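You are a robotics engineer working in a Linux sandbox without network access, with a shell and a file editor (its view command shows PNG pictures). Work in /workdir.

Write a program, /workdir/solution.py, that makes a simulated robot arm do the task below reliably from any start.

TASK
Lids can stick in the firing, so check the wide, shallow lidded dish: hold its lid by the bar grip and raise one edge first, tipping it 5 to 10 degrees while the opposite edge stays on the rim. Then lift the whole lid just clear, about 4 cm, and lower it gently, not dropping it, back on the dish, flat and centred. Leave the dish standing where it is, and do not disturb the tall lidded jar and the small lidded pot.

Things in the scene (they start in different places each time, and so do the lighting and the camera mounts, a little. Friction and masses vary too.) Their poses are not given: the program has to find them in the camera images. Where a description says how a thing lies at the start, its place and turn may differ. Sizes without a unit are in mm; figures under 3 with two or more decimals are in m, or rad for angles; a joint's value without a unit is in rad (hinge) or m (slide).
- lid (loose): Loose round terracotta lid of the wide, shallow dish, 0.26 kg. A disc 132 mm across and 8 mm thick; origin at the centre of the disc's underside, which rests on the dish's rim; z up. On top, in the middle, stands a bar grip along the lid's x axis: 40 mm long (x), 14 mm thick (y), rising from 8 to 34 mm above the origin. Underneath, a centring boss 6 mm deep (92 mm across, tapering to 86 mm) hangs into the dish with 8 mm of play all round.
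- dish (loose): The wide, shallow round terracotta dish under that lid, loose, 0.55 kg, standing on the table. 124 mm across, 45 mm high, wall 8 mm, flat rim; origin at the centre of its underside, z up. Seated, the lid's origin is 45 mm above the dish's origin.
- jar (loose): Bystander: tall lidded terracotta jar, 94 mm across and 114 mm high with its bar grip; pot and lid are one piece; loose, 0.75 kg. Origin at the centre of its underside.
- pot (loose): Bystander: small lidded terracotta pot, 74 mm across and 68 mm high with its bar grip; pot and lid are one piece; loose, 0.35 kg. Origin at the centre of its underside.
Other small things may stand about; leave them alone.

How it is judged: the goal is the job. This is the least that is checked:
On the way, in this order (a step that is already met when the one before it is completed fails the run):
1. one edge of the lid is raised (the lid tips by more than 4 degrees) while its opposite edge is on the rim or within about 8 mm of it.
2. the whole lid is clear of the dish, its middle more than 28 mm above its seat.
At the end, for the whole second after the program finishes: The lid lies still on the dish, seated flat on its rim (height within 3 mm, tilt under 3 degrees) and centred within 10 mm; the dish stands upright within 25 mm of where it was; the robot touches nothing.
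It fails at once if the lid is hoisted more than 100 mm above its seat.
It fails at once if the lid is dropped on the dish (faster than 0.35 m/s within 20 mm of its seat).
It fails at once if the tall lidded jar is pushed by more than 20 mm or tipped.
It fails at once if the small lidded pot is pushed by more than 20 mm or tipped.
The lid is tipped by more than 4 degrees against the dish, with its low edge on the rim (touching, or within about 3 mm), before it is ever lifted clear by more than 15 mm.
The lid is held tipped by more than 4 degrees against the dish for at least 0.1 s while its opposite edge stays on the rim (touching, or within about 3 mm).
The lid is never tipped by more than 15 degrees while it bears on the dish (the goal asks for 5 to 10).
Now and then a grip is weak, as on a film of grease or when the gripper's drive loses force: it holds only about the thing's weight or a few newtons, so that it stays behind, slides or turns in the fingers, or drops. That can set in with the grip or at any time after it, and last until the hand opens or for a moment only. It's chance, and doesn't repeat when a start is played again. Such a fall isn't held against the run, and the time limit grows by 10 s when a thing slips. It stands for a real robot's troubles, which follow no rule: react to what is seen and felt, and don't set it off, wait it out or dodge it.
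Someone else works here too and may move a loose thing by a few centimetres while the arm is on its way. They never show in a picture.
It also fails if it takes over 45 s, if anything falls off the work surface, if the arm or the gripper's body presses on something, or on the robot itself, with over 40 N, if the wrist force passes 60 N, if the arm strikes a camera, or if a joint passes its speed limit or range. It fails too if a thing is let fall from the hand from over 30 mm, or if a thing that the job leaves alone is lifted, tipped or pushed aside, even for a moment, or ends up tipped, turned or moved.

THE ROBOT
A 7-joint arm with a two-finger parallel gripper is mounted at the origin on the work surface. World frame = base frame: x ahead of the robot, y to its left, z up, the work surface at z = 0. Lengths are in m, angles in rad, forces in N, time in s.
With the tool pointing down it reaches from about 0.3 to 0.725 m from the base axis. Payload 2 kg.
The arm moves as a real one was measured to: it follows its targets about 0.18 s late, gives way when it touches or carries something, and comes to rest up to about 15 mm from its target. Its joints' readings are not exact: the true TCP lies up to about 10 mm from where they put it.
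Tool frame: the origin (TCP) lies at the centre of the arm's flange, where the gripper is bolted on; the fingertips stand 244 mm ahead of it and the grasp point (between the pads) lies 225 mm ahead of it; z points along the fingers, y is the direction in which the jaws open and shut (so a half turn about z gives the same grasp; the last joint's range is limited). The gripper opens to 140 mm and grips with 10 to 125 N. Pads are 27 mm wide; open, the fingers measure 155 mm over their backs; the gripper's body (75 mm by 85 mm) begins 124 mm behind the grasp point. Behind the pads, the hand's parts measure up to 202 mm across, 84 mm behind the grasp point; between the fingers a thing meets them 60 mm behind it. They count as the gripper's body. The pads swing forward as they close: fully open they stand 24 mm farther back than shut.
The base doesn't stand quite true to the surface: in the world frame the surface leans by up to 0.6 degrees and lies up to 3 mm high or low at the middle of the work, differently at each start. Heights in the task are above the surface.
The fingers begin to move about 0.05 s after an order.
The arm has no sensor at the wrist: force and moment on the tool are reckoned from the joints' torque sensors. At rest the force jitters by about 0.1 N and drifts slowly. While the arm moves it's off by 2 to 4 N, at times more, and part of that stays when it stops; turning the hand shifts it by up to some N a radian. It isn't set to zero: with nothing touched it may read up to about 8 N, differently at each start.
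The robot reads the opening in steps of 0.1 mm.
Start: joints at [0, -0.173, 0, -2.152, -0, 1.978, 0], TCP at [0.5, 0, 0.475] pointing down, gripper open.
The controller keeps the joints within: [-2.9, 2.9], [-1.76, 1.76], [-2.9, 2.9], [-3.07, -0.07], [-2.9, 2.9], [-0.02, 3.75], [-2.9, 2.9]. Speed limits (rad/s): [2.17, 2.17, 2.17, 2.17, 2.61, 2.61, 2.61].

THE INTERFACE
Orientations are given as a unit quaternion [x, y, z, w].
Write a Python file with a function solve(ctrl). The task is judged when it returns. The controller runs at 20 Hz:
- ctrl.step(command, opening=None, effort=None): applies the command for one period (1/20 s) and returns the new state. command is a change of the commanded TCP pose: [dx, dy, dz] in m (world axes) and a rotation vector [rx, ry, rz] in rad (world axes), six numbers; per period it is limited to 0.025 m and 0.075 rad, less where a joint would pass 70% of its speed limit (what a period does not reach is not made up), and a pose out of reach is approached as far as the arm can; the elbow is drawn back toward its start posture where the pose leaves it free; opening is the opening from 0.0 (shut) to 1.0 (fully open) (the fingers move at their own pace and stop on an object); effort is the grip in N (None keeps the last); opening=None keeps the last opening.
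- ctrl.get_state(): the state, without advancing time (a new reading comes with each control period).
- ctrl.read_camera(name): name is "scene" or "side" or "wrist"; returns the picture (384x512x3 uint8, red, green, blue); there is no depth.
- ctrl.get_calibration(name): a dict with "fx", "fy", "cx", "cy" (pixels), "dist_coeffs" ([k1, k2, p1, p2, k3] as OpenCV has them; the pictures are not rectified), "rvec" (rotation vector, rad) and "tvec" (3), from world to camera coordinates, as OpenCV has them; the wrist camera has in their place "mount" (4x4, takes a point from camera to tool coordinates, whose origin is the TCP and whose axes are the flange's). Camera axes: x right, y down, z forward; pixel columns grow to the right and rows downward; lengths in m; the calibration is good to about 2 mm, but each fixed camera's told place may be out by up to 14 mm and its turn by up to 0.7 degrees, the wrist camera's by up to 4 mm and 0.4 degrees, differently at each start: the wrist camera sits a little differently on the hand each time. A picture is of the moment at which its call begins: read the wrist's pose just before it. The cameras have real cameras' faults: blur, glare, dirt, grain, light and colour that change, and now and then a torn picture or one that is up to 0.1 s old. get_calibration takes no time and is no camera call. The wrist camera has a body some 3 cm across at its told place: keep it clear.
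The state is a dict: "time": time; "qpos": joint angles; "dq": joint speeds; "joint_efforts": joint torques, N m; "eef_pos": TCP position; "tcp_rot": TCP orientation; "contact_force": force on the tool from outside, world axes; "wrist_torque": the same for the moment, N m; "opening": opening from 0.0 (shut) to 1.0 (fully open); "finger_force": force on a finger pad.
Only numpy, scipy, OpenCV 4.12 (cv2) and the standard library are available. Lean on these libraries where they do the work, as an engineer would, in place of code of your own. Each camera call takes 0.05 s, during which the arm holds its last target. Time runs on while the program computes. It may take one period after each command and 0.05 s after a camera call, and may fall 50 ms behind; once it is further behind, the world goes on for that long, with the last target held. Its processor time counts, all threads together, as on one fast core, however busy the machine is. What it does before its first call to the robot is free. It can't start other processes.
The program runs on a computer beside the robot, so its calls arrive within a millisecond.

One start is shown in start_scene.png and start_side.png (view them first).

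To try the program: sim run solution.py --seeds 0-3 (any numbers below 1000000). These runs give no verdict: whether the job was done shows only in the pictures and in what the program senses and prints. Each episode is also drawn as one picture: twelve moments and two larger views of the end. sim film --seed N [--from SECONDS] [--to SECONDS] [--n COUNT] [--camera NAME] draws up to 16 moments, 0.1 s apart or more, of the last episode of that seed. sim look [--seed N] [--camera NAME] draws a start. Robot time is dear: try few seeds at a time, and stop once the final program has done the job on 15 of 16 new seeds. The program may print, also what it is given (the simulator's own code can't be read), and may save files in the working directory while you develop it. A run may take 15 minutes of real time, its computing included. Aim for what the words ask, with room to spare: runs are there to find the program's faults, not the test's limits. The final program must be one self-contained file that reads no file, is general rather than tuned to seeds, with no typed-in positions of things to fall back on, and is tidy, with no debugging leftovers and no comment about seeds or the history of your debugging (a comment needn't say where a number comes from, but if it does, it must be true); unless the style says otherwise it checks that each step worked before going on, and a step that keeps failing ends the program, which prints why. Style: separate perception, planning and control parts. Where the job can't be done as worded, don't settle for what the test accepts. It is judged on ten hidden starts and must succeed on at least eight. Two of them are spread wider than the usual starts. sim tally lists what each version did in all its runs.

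```bash
cd /workdir; ls -la; sim --help; nproc; python3 -V
```

View /workdir/start_scene.png

View /workdir/start_side.png

```text
total 452
drwxr-xr-x  3 agent agent   4096 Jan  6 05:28 .
drwxr-xr-x 23 root  root    4096 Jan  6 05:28 ..
drwxr-xr-x  2 agent agent   4096 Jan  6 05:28 pics
-rw-r--r--  1 agent agent 176956 Jan  1  1970 start_scene.png
-rw-r--r--  1 agent agent 267236 Jan  1  1970 start_side.png
usage: sim [-h] {run,look,film,tally} ...

positional arguments:
  {run,look,film,tally}

options:
  -h, --help            show this help message and exit
4
Python 3.13.15
```

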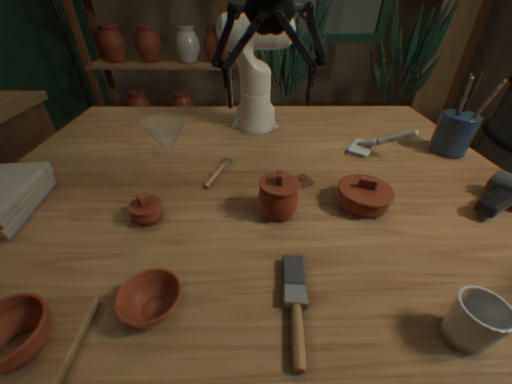

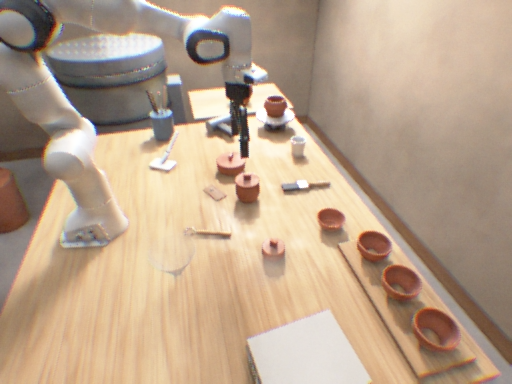

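```bash
cd /workdir; for c in run look film tally; do sim $c --help; done; ls pics; for s in 1 2 3 4 5 6; do for c in scene side wrist; do sim look --seed $s --camera $c; done; done; ls pics
```

```text
usage: sim run [-h] [--seeds SEEDS] [--film] program

positional arguments:
  program

options:
  -h, --help     show this help message and exit
  --seeds SEEDS
  --film
usage: sim look [-h] [--seed SEED] [--camera CAMERA]

options:
  -h, --help       show this help message and exit
  --seed SEED
  --camera CAMERA
usage: sim film [-h] [--seed SEED] [--from START] [--to STOP] [--n N]
                [--camera CAMERA]

options:
  -h, --help       show this help message and exit
  --seed SEED
  --from START
  --to STOP
  --n N
  --camera CAMERA
usage: sim tally [-h] [program]

positional arguments:
  program

options:
  -h, --help  show this help message and exit
picture: /workdir/pics/look_1.png
picture: /workdir/pics/look_2.png
picture: /workdir/pics/look_3.png
picture: /workdir/pics/look_4.png
picture: /workdir/pics/look_5.png
picture: /workdir/pics/look_6.png
picture: /workdir/pics/look_7.png
picture: /workdir/pics/look_8.png
picture: /workdir/pics/look_9.png
picture: /workdir/pics/look_10.png
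picture: /workdir/pics/look_11.png
picture: /workdir/pics/look_12.png
picture: /workdir/pics/look_13.png
picture: /workdir/pics/look_14.png
picture: /workdir/pics/look_15.png
picture: /workdir/pics/look_16.png
picture: /workdir/pics/look_17.png
picture: /workdir/pics/look_18.png
look_1.png
look_10.png
look_11.png
look_12.png
look_13.png
look_14.png
look_15.png
look_16.png
look_17.png
look_18.png
look_2.png
look_3.png
look_4.png
look_5.png
look_6.png
look_7.png
look_8.png
look_9.png
```

```bash
cd /workdir; python3 -c "
import cv2,numpy as np
I=[cv2.imread(f'pics/look_{i}.png') for i in range(1,19)]
print(I[0].shape)
for k in range(2):
  cv2.imwrite(f'm{k}.png',np.vstack([np.hstack(I[9*k+3*j:9*k+3*j+3]) for j in range(3)]))
"
```

View /workdir/m0.png

View /workdir/m1.png

```text
(384, 512, 3)
```

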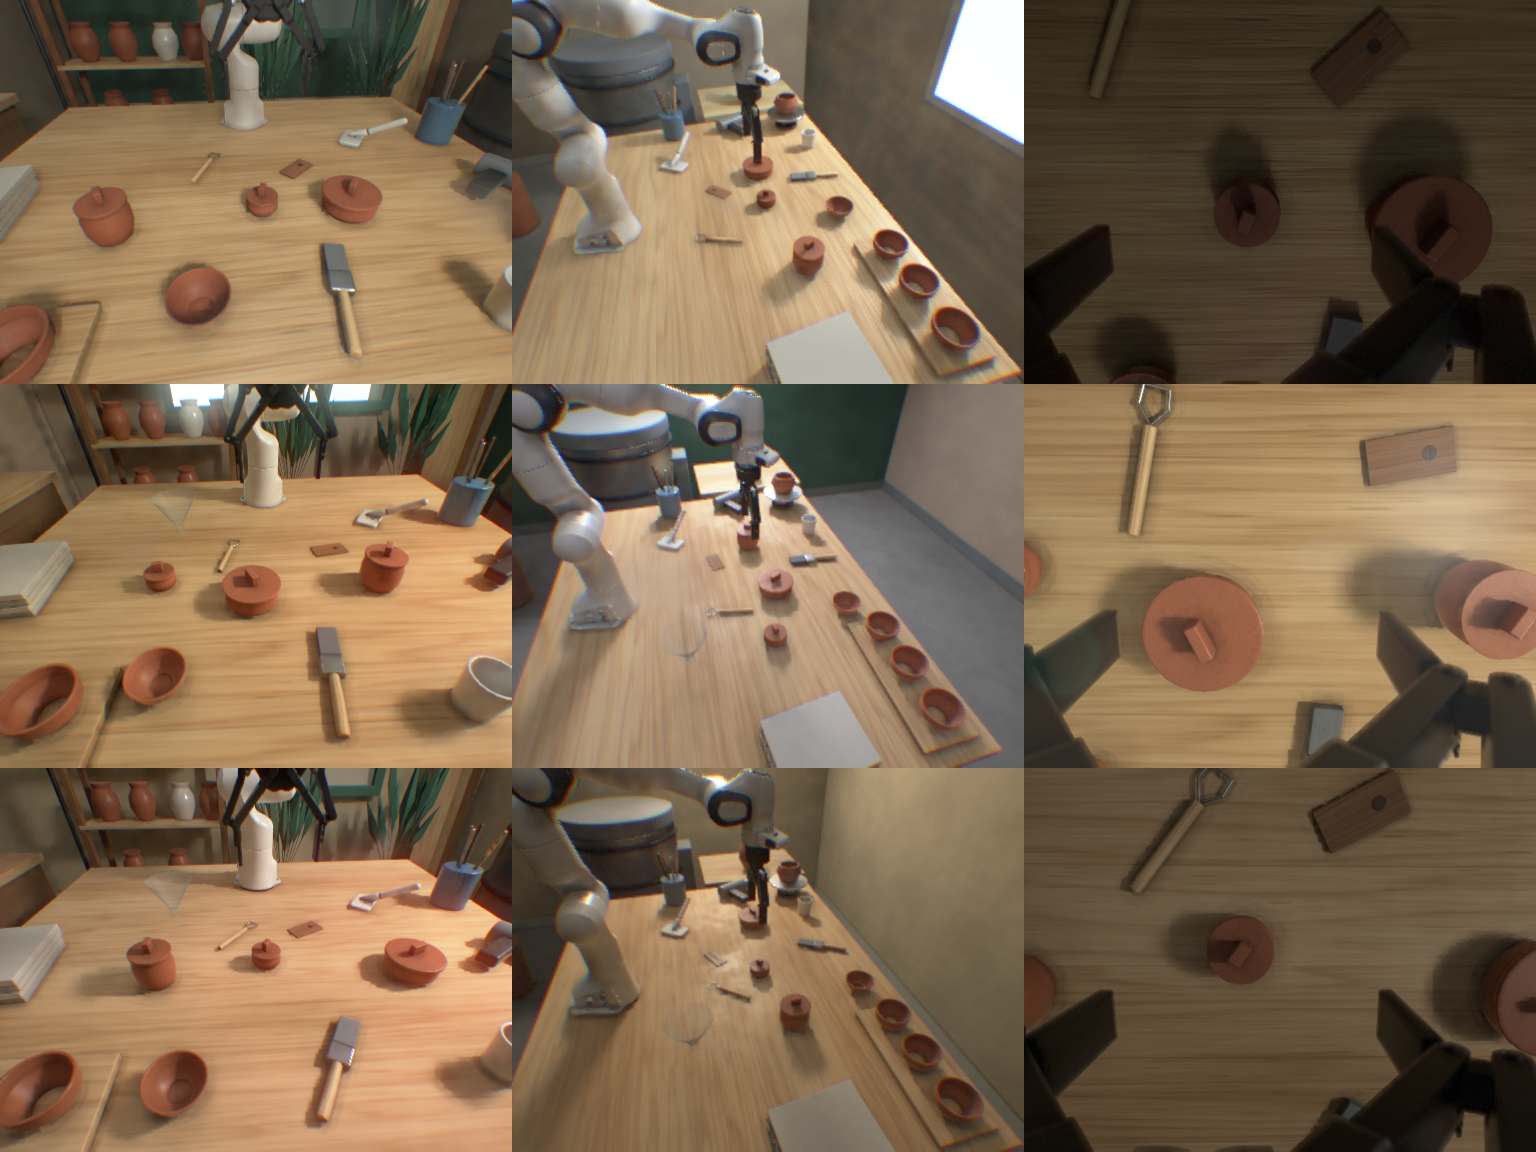

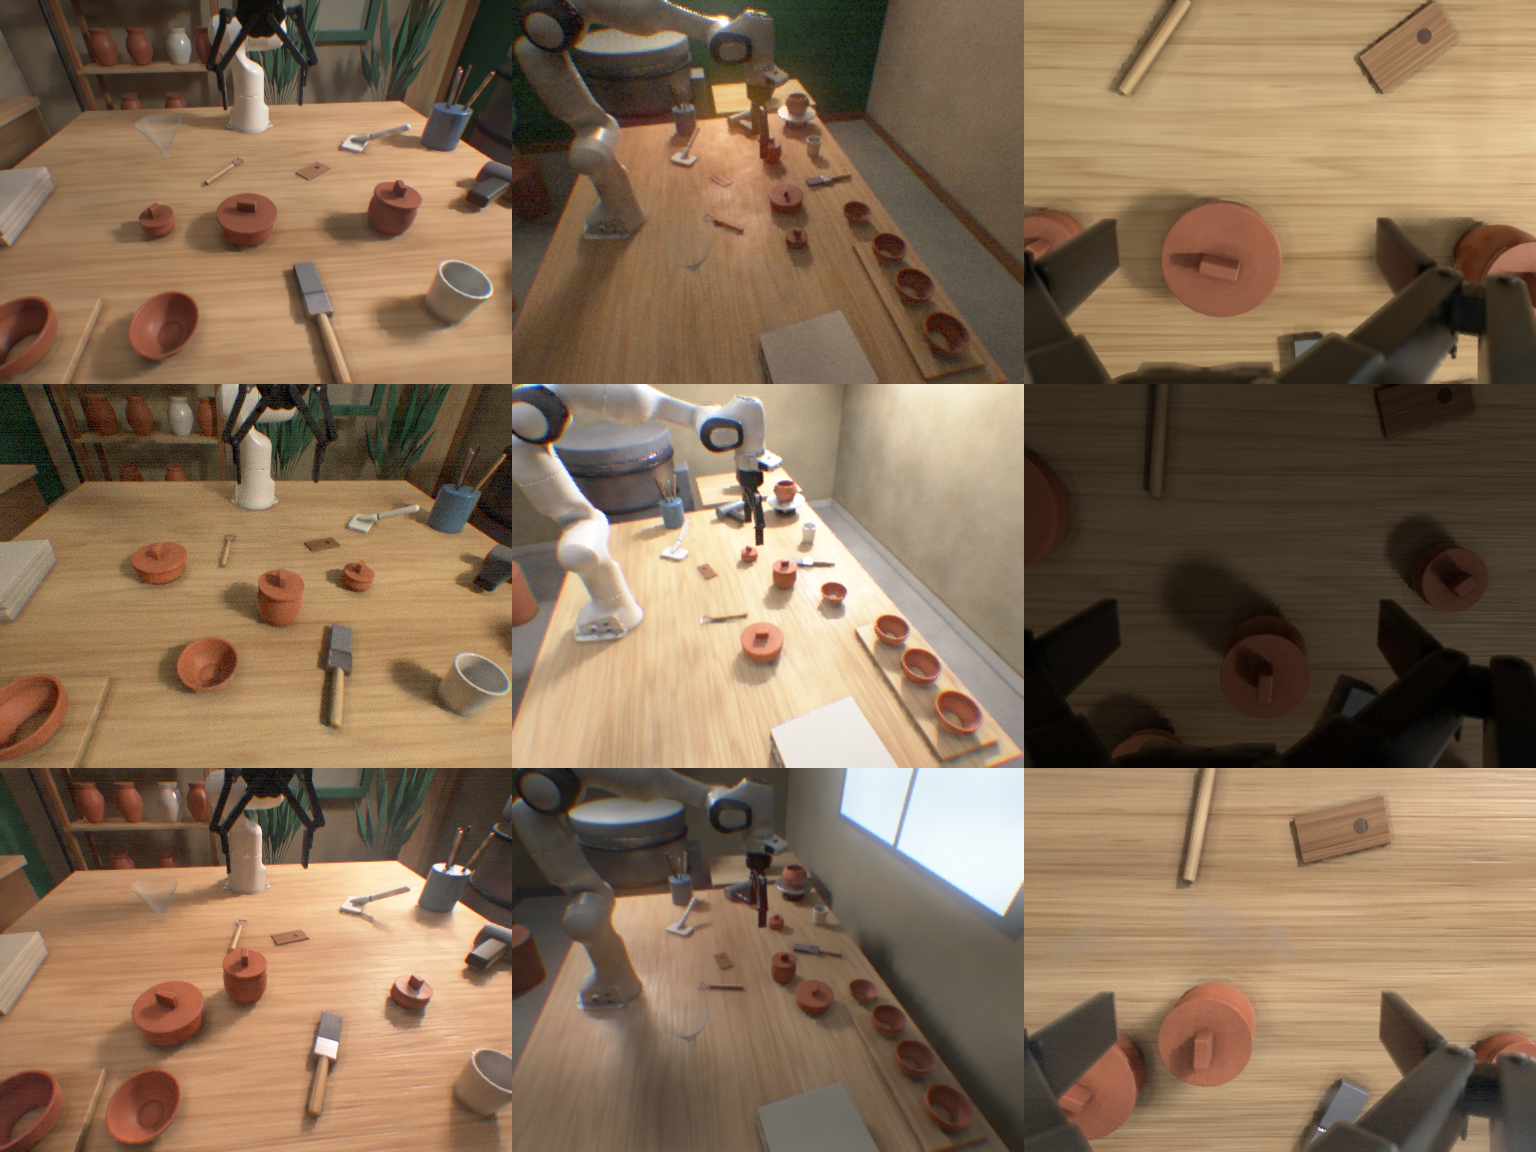

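```bash
cd /workdir; mkdir -p data; cat > probe0.py <<'E'
import numpy as np, pickle, os, time
def solve(ctrl):
    d={'state':ctrl.get_state(),'cal':{},'img':{}}
    for n in ('scene','side','wrist'):
        d['cal'][n]=ctrl.get_calibration(n); d['img'][n]=[ctrl.read_camera(n) for _ in range(2)]
    tag=int(time.time()*1000)
    pickle.dump(d,open(f'/workdir/data/start_{tag}.pkl','wb'))
    np.set_printoptions(precision=4,suppress=True)
    print(tag,d['state']);print(d['cal'])
E
time sim run probe0.py --seeds 1-2; ls data pics
```

```text
seed 1: ran (1.6 s)
  peaks (forces smoothed over 0.04 s; joint_speed as a share of its limit): {'wrist_N': 0.04, 'joint_speed': 0.0}
  printed:
    1799213402532 {'time': 0.0, 'qpos': array([ 0.    , -0.174 ,  0.    , -2.1507,  0.    ,  1.9781, -0.    ]), 'dq': array([-0.0017, -0.0001,  0.0019,  0.0011,  0.0009,  0.0018,  0.0009]), 'joint_efforts': array([  2.0516, -25.6598,   1.9372,  24.335 ,   0.8471,   2.722 ,
            -0.1459]), 'eef_pos': array([0.5001, 0.    , 0.4759]), 'tcp_rot': array([ 1.    ,  0.    ,  0.0007, -0.    ]), 'contact_force': array([-0.1206, -3.5347, -1.0457]), 'wrist_torque': array([-0.0688,  0.0813, -0.2832]), 'finger_force': 0.0, 'opening': 1.0}
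    {'scene': {'fx': 269.36888888888893, 'fy': 269.36888888888893, 'cx': 255.5, 'cy': 191.5, 'dist_coeffs': array([ 0.003 , -0.0001,  0.    ,  0.    ,  0.    ]), 'rvec': array([ 1.7274,  1.5431, -0.7755]), 'tvec': array([-0.0436, -0.2801,  1.062 ])}, 'side': {'fx': 314.25600000000003, 'fy': 313.77600000000007, 'cx': 257.38800000000003, 'cy': 194.5, 'dist_coeffs': array([-0.0536,  0.0599,  0.0004,  0.0013, -0.0205]), 'rvec': array([ 2.2495, -0.3305,  0.1098]), 'tvec': array([-0.5311,  0.1278,  1.0995])}, 'wrist': {'fx': 390.50666666666666, 'fy': 390.50666666666666, 'cx': 255.78799999999998, 'cy': 194.85466666666667, 'dist_coeffs': array([0., 0., 0., 0., 0.]), 'mount': array([[ 0.0001,  0.9769,  0.2136, -0.0733],
           [-1.    ,  0.0001,  0.0001, -0.0187],
           [ 0.    , -0.2136,  0.9769,  0.0194],
           [ 0.    ,  0.    ,  0.    ,  1.    ]])}}
seed 2: ran (1.6 s)
  peaks (forces smoothed over 0.04 s; joint_speed as a share of its limit): {'wrist_N': 0.05, 'joint_speed': 0.0}
  printed:
    1799213402360 {'time': 0.0, 'qpos': array([ 0.    , -0.174 ,  0.    , -2.1506, -0.    ,  1.9781,  0.    ]), 'dq': array([ 0.001 ,  0.0004,  0.0005, -0.0015,  0.0002,  0.0004,  0.0004]), 'joint_efforts': array([ -0.0068, -27.1574,  -0.1526,  25.4191,   0.3975,   2.8176,
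             0.1194]), 'eef_pos': array([0.5001, 0.    , 0.4759]), 'tcp_rot': array([1.    , 0.    , 0.0007, 0.    ]), 'contact_force': array([-0.1768, -0.3296, -3.6983]), 'wrist_torque': array([ 0.2987, -0.0287, -0.0131]), 'finger_force': 0.0, 'opening': 1.0}
    {'scene': {'fx': 269.36888888888893, 'fy': 269.36888888888893, 'cx': 255.5, 'cy': 191.5, 'dist_coeffs': array([ 0.003 , -0.0001,  0.    ,  0.    ,  0.    ]), 'rvec': array([ 1.7087,  1.6497, -0.8042]), 'tvec': array([ 0.0208, -0.304 ,  1.0714])}, 'side': {'fx': 314.25600000000003, 'fy': 313.77600000000007, 'cx': 257.38800000000003, 'cy': 194.5, 'dist_coeffs': array([-0.0536,  0.0599,  0.0004,  0.0013, -0.0205]), 'rvec': array([ 2.2619, -0.3009,  0.1579]), 'tvec': array([-0.5533,  0.1118,  1.0955])}, 'wrist': {'fx': 390.50666666666666, 'fy': 390.50666666666666, 'cx': 255.78799999999998, 'cy': 194.85466666666667, 'dist_coeffs': array([0., 0., 0., 0., 0.]), 'mount': array([[ 0.0001,  0.9769,  0.2136, -0.0733],
           [-1.    ,  0.0001,  0.0001, -0.0187],
           [ 0.    , -0.2136,  0.9769,  0.0194],
           [ 0.    ,  0.    ,  0.    ,  1.    ]])}}
2 run
data:
start_1799213402360.pkl
start_1799213402532.pkl

pics:
look_1.png
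look_10.png
look_11.png
look_12.png
look_13.png
look_14.png
look_15.png
look_16.png
look_17.png
look_18.png
look_2.png
look_3.png
look_4.png
look_5.png
look_6.png
look_7.png
look_8.png
look_9.png

real	0m2.489s
user	0m0.020s
sys	0m0.004s
```

```bash
cd /workdir; sed -i '/print(tag/d' probe0.py; sim run probe0.py --seeds 3-10 | grep -c ran; cat > t1.py <<'E'
import pickle,glob,cv2,numpy as np
rows=[]
for f in sorted(glob.glob('data/start_*.pkl')):
    d=pickle.load(open(f,'rb')); row=[]
    for n in('scene','side'):
        c=d['cal'][n]; im=d['img'][n][0]
        K=np.array([[c['fx'],0,c['cx']],[0,c['fy'],c['cy']],[0,0,1]])
        xs=np.arange(0.2,0.9,0.003); ys=np.arange(-0.55,0.55,0.003)
        X,Y=np.meshgrid(xs,ys,indexing='ij')
        P=np.stack([X,Y,0*X+0.053],-1).reshape(-1,3)
        uv=cv2.projectPoints(P,c['rvec'],c['tvec'],K,c['dist_coeffs'])[0].reshape(*X.shape,2).astype('f4')
        w=cv2.remap(im,uv,None,cv2.INTER_LINEAR)
        b=cv2.GaussianBlur(im.astype('f4'),(0,0),1)+4
        red=cv2.remap(np.log(b[...,0]/b[...,1]),uv,None,cv2.INTER_LINEAR)
        red-=np.median(red[red!=0])
        row+= [w[...,::-1],cv2.cvtColor(np.clip(red*500+50,0,255).astype('u1'),cv2.COLOR_GRAY2BGR)]
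        if len(rows)==0: print(n,-cv2.Rodrigues(c['rvec'])[0].T@c['tvec'])
    rows.append(np.hstack(row))
cv2.imwrite('m0.png',np.vstack(rows[:5]));cv2.imwrite('m1.png',np.vstack(rows[5:]))
E
python3 t1.py
```

View /workdir/m0.png

View /workdir/m1.png

```text
8
scene [ 1.0278968  -0.05241715  0.42583698]
side [ 0.31873129 -0.87838399  0.80356838]
```

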